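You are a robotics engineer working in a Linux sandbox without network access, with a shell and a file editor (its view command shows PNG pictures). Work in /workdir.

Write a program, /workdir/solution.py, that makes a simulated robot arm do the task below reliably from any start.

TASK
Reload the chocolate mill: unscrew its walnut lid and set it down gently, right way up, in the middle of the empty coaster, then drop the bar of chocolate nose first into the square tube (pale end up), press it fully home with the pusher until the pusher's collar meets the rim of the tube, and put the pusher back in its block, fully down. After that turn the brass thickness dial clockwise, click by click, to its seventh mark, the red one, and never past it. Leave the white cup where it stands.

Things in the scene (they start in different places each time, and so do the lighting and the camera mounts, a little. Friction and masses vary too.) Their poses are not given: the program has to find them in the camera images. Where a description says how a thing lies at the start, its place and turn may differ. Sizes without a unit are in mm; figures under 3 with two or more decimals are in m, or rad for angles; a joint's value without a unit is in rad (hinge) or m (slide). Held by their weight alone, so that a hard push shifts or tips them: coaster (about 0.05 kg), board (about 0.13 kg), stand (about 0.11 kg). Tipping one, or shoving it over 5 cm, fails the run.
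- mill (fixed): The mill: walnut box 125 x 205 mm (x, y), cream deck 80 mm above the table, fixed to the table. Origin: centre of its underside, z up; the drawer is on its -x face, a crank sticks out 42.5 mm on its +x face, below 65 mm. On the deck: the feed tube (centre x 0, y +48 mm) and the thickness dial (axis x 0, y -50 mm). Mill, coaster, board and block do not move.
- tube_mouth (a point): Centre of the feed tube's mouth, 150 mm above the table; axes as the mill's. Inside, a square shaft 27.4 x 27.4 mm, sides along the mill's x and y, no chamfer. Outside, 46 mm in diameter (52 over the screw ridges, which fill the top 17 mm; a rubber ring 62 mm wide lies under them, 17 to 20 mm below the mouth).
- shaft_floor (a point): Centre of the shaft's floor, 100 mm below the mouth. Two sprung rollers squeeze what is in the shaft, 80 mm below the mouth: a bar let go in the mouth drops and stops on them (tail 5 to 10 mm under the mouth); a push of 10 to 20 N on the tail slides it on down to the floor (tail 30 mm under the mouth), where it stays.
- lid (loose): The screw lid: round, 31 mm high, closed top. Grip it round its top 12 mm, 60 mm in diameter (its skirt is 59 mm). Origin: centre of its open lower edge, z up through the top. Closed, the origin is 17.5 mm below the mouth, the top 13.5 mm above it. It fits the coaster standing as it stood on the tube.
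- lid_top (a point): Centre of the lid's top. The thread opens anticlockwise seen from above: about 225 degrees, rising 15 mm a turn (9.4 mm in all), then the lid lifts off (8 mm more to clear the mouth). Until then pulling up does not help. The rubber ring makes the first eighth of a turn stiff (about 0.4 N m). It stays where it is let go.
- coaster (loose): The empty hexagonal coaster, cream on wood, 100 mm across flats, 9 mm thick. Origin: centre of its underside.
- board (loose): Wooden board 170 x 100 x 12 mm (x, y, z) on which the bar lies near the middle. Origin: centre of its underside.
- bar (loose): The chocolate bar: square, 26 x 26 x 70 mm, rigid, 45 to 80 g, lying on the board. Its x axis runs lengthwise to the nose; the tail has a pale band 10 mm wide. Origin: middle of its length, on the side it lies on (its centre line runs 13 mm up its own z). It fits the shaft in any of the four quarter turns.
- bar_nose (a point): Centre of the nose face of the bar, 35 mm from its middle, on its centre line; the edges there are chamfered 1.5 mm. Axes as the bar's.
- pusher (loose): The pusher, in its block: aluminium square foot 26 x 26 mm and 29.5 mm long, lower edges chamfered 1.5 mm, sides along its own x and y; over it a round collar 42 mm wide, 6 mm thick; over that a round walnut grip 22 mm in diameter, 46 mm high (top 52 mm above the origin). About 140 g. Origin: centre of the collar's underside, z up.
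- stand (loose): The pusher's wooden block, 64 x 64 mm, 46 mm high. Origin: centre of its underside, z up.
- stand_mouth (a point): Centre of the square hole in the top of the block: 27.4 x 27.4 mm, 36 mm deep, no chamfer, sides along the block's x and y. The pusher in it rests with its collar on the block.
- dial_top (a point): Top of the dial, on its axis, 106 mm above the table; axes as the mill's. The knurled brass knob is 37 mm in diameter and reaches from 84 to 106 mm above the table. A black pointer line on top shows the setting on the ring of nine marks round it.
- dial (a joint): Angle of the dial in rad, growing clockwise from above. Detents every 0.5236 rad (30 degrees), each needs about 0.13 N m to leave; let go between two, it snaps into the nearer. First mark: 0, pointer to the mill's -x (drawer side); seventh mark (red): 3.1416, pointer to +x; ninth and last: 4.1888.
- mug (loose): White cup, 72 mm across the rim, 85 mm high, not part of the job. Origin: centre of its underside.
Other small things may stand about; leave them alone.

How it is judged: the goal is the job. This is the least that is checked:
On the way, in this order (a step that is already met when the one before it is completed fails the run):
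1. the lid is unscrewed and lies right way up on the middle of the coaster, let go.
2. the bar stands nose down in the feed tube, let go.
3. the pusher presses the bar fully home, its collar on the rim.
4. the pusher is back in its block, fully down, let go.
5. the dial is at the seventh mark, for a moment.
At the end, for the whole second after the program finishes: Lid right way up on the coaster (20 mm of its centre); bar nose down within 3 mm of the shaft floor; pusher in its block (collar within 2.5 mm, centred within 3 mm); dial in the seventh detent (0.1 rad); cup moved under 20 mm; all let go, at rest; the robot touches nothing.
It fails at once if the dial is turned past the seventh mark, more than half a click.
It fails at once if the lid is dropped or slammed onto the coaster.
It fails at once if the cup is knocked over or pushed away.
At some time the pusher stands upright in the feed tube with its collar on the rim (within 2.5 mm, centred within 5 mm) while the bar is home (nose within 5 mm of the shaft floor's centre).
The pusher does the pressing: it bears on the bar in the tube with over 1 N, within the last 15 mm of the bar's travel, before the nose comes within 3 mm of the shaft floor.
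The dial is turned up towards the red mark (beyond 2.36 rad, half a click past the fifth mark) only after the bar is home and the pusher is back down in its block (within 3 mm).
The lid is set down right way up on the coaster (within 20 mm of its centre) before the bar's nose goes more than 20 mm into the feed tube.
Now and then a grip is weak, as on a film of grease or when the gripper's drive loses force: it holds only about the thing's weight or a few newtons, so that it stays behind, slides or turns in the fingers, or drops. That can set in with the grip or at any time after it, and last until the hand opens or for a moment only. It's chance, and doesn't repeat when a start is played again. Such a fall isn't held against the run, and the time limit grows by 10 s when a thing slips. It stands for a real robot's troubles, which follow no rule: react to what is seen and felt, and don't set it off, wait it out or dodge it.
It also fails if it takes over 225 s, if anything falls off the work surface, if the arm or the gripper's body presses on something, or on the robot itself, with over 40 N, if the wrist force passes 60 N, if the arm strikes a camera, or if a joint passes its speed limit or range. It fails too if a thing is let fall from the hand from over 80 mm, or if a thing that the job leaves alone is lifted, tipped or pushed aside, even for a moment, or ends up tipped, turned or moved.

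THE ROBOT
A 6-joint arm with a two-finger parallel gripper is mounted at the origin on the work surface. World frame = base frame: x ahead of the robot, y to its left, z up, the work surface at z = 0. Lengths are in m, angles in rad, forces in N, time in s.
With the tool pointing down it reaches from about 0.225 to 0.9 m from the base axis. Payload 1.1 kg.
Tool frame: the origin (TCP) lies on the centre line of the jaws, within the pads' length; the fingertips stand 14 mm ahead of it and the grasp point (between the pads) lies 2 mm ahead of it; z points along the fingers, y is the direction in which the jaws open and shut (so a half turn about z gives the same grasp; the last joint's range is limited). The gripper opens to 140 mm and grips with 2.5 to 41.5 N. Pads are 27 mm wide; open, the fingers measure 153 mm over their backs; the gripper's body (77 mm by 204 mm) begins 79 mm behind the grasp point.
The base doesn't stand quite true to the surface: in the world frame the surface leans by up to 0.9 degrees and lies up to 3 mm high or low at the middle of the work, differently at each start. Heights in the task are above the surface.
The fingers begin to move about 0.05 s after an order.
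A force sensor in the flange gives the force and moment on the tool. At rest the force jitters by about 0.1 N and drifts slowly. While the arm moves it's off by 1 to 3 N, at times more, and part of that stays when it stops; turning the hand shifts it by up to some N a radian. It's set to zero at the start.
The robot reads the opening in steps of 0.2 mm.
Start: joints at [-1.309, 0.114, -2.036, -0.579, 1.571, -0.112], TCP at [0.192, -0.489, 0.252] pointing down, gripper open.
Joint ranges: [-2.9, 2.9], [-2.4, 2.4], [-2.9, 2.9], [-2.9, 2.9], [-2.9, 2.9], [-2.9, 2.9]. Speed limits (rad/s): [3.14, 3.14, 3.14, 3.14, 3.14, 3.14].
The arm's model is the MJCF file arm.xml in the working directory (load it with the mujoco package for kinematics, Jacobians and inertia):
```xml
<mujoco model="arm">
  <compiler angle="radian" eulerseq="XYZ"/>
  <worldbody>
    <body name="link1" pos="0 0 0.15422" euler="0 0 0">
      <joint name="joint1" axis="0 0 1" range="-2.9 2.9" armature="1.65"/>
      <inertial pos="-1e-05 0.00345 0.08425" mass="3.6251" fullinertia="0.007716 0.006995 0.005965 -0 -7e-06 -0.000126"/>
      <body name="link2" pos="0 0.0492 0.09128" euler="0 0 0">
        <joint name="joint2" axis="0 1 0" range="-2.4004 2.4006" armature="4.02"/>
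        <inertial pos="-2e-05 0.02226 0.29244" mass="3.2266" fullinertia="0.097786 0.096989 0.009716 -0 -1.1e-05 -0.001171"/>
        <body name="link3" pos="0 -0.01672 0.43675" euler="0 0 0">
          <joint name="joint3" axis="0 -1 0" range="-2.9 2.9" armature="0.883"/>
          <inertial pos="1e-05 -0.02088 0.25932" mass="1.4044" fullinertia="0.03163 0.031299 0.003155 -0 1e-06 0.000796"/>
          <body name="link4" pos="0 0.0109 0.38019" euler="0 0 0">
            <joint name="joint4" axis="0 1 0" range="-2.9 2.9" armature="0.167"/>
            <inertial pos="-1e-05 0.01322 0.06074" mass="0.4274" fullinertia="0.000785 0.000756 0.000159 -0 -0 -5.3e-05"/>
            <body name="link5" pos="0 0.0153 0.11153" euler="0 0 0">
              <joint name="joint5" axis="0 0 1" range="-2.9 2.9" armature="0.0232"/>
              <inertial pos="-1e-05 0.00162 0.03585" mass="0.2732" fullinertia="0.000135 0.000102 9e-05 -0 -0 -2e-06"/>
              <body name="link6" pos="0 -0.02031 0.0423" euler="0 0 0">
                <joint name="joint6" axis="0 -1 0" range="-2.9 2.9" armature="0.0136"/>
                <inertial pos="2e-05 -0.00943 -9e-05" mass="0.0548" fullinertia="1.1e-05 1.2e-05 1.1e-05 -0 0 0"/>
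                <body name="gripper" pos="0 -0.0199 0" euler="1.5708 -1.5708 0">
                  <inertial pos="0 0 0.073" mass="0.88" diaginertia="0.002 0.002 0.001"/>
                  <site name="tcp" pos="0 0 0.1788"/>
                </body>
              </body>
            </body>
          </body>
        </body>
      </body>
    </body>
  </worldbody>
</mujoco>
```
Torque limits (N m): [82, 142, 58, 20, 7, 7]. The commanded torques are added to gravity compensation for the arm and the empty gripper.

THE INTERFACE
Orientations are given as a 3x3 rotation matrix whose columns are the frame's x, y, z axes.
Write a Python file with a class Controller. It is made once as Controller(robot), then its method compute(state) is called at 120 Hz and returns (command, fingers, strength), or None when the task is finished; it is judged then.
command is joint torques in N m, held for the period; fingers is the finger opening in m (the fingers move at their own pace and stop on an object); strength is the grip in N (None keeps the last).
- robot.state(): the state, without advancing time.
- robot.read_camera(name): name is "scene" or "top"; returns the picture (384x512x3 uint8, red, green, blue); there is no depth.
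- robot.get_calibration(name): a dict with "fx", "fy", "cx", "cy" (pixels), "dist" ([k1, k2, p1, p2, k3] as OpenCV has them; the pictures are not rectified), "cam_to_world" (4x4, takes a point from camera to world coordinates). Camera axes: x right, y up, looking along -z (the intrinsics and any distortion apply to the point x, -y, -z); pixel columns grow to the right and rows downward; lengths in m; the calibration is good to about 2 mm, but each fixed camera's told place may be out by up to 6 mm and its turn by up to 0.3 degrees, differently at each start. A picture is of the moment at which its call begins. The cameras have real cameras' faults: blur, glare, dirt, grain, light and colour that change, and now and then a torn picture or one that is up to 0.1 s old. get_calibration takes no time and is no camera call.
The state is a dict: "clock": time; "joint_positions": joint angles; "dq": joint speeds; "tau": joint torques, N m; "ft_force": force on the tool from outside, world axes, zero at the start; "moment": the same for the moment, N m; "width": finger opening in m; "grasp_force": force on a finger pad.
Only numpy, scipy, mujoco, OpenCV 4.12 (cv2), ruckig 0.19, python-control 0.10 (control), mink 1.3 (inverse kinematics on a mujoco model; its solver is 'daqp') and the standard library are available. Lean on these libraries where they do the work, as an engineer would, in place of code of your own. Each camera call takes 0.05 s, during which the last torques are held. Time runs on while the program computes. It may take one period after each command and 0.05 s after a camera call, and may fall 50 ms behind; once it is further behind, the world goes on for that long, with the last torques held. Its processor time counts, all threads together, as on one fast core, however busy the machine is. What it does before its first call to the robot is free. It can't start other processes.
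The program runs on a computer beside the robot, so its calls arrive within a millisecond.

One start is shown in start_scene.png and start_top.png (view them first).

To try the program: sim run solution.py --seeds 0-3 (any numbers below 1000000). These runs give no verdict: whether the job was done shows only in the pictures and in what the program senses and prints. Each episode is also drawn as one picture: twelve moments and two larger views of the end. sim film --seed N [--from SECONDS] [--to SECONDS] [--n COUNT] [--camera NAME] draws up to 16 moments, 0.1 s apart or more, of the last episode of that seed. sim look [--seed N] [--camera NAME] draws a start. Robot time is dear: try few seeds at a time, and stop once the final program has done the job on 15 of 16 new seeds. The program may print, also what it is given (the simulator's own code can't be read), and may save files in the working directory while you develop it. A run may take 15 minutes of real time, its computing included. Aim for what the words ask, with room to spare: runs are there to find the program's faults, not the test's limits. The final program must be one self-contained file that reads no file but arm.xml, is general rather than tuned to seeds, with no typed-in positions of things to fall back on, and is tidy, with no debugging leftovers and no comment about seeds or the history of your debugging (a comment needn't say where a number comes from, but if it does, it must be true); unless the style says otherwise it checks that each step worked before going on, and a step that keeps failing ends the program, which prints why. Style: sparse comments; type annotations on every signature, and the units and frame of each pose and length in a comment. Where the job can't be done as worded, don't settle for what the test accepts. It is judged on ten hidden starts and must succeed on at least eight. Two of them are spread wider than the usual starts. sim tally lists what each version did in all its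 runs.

View /workdir/start_scene.png

View /workdir/start_top.png

```bash
cd /workdir; ls -la; sim --help; sim run --help; sim look --help; sim film --help; nproc; python3 -V; cat arm.xml | head -5
```

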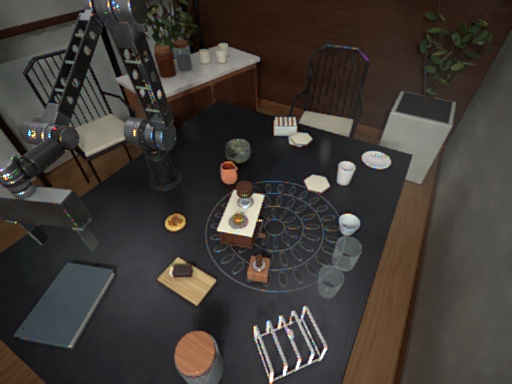

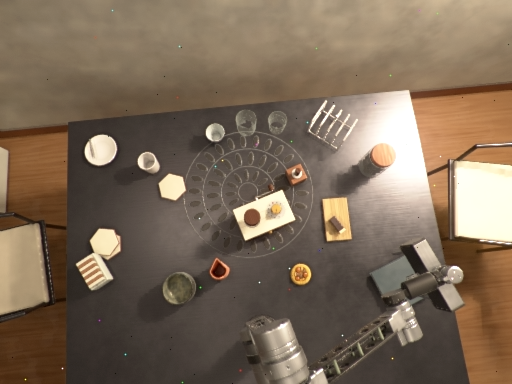

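```text
total 516
drwxr-xr-x  3 agent agent   4096 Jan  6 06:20 .
drwxr-xr-x 23 root  root    4096 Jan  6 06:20 ..
-rw-r--r--  1 agent agent   2071 Jan  1  1970 arm.xml
drwxr-xr-x  2 agent agent   4096 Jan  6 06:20 pics
-rw-r--r--  1 agent agent 267887 Jan  1  1970 start_scene.png
-rw-r--r--  1 agent agent 240516 Jan  1  1970 start_top.png
usage: sim [-h] {run,look,film,tally} ...

positional arguments:
  {run,look,film,tally}

options:
  -h, --help            show this help message and exit
usage: sim run [-h] [--seeds SEEDS] [--film] program

positional arguments:
  program

options:
  -h, --help     show this help message and exit
  --seeds SEEDS
  --film
usage: sim look [-h] [--seed SEED] [--camera CAMERA]

options:
  -h, --help       show this help message and exit
  --seed SEED
  --camera CAMERA
usage: sim film [-h] [--seed SEED] [--from START] [--to STOP] [--n N]
                [--camera CAMERA]

options:
  -h, --help       show this help message and exit
  --seed SEED
  --from START
  --to STOP
  --n N
  --camera CAMERA
4
Python 3.13.15
<mujoco model="arm">
  <compiler angle="radian" eulerseq="XYZ"/>
  <worldbody>
    <body name="link1" pos="0 0 0.15422" euler="0 0 0">
      <joint name="joint1" axis="0 0 1" range="-2.9 2.9" armature="1.65"/>
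```

```bash
cd /workdir; for s in 1 2 3; do sim look --seed $s --camera top; done; sim look --seed 1; ls -la pics; sim tally; python3 -c "import PIL, matplotlib" ; pip list 2>/dev/null
```

```text
picture: /workdir/pics/look_1.png
picture: /workdir/pics/look_2.png
picture: /workdir/pics/look_3.png
picture: /workdir/pics/look_4.png
total 1120
drwxr-xr-x 2 agent agent   4096 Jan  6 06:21 .
drwxr-xr-x 3 agent agent   4096 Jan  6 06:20 ..
-rw-r--r-- 1 agent agent 224196 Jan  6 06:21 look_1.png
-rw-r--r-- 1 agent agent 366327 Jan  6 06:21 look_2.png
-rw-r--r-- 1 agent agent 261806 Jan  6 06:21 look_3.png
-rw-r--r-- 1 agent agent 282612 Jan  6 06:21 look_4.png
no runs yet
```

View /workdir/pics/look_1.png

View /workdir/pics/look_2.png

View /workdir/pics/look_3.png

View /workdir/pics/look_4.png

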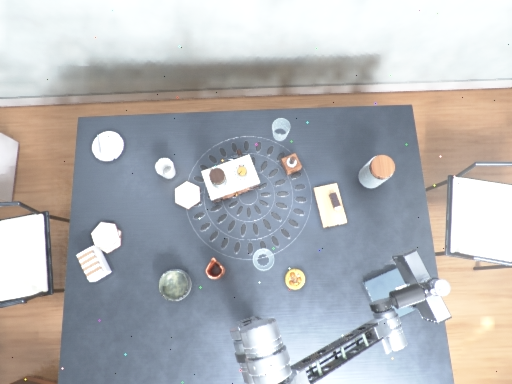

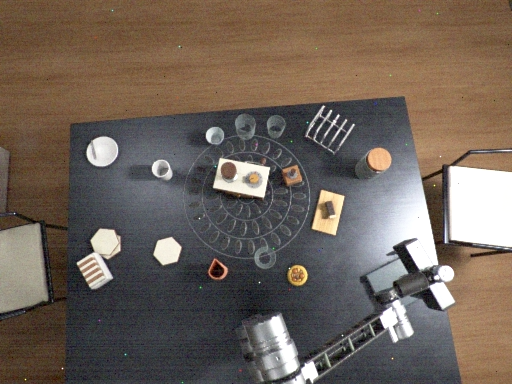

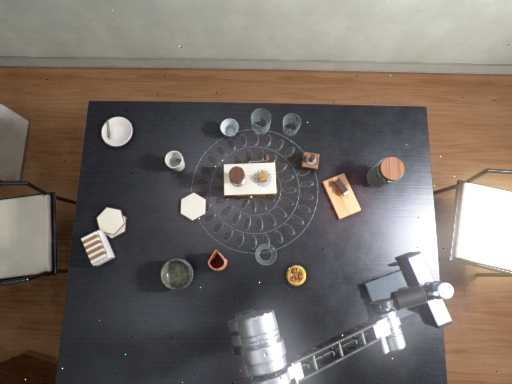

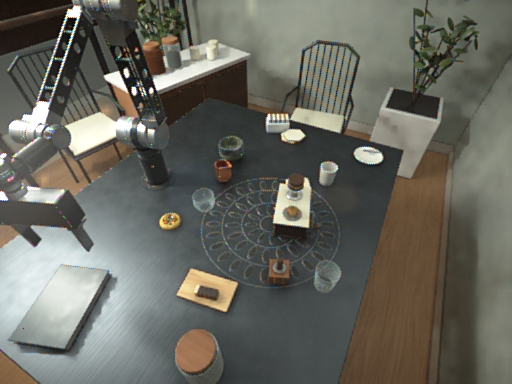

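```bash
cd /workdir; mkdir -p dev/data; cat > dev/cap.py <<'E'
import numpy as np, pickle, time, os
class Controller:
    def __init__(s, robot):
        s.r=robot; s.n=0; s.d={'top':[], 'scene':[]}
    def compute(s, st):
        s.n+=1
        if s.n==1: print(st); s.q=np.array(st['joint_positions'])
        if s.n<=14:
            c=['top','scene'][s.n%2]
            s.d[c].append(s.r.read_camera(c))
            return np.zeros(6),0.14,None
        s.d['cal']={c:s.r.get_calibration(c) for c in ('top','scene')}
        print(s.d['cal'], st)
        pickle.dump(s.d,open('/workdir/dev/data/cap_%d.pkl'%time.time_ns(),'wb'))
        return None
E
time sim run dev/cap.py --seeds 0-0; ls dev/data
```

```text
seed 0: ran (2.12 s)
  peaks (forces smoothed over 0.04 s; joint_speed as a share of its limit): {'wrist_N': 0.07, 'joint_speed': 0.0}
  printed:
    {'clock': 0.0, 'joint_positions': array([-1.30900473,  0.1144616 , -2.03696091, -0.57778653,  1.57080286,
           -0.11201934]), 'dq': array([ 7.80775527e-04, -4.51466404e-04, -1.57798997e-03, -6.50359409e-04,
           -1.29853822e-03, -5.14106022e-05]), 'tau': array([-2.09022802e-02, -1.25334445e+01,  1.02871442e+01, -2.17601188e+00,
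           -1.02458631e-02,  1.35055013e-02]), 'ft_force': array([0., 0., 0.]), 'moment': array([-3.68451068e-05, -5.18422424e-04,  3.13599116e-04]), 'grasp_force': 0.0, 'width': 0.139668}
    {'top': {'fx': 344.504, 'fy': 344.44800000000004, 'cx': 251.3, 'cy': 195.57999999999998, 'dist': array([-0.04981,  0.05189, -0.00034,  0.00079, -0.01515]), 'cam_to_world': array([[-0.02320357,  0.97733553, -0.21042065,  0.25670303],
           [-0.99967512, -0.02490318, -0.00543072, -0.02815774],
           [-0.01054778,  0.21022627,  0.97759586,  1.38334921],
           [ 0.        ,  0.        ,  0.        ,  1.        ]])}, 'scene': {'fx': 280.2506666666667, 'fy': 280.2506666666667, 'cx': 260.0973333333333, 'cy': 199.55866666666668, 'dist': array([0., 0., 0., 0., 0.]), 'cam_to_world': array([[ 0.88189922, -0.3537455 ,  0.31163744,  0.8371474 ],
           [ 0.47142412,  0.65664883, -0.58870333, -0.61286147],
           [ 0.00361479,  0.66609041,  0.74586225,  0.88242544],
           [ 0.        ,  0.        ,  0.        ,  1.        ]])}} {'clock': 0.8167, 'joint_positions': array([-1.30899919,  0.11447434, -2.03697866, -0.57778881,  1.57080746,
           -0.11199929]), 'dq': array([ 0.00075623, -0.00035429, -0.0004985 ,  0.00039456,  0.00032521,
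           -0.00101258]), 'tau': array([ -0.05007308, -12.55723221,  10.19526464,  -2.08743046,
             0.0556297 ,   0.05890703]), 'ft_force': array([-0.07703082, -0.36390263, -0.17856183]), 'moment': array([-0.00746932, -0.00426681,  0.00214625]), 'grasp_force': 0.0, 'width': 0.139668}
seed 0 drawn, picture: /workdir/pics/film_1_0.png
1 run
cap_1799216512815609420.pkl

real	0m15.453s
user	0m0.038s
sys	0m0.009s
```

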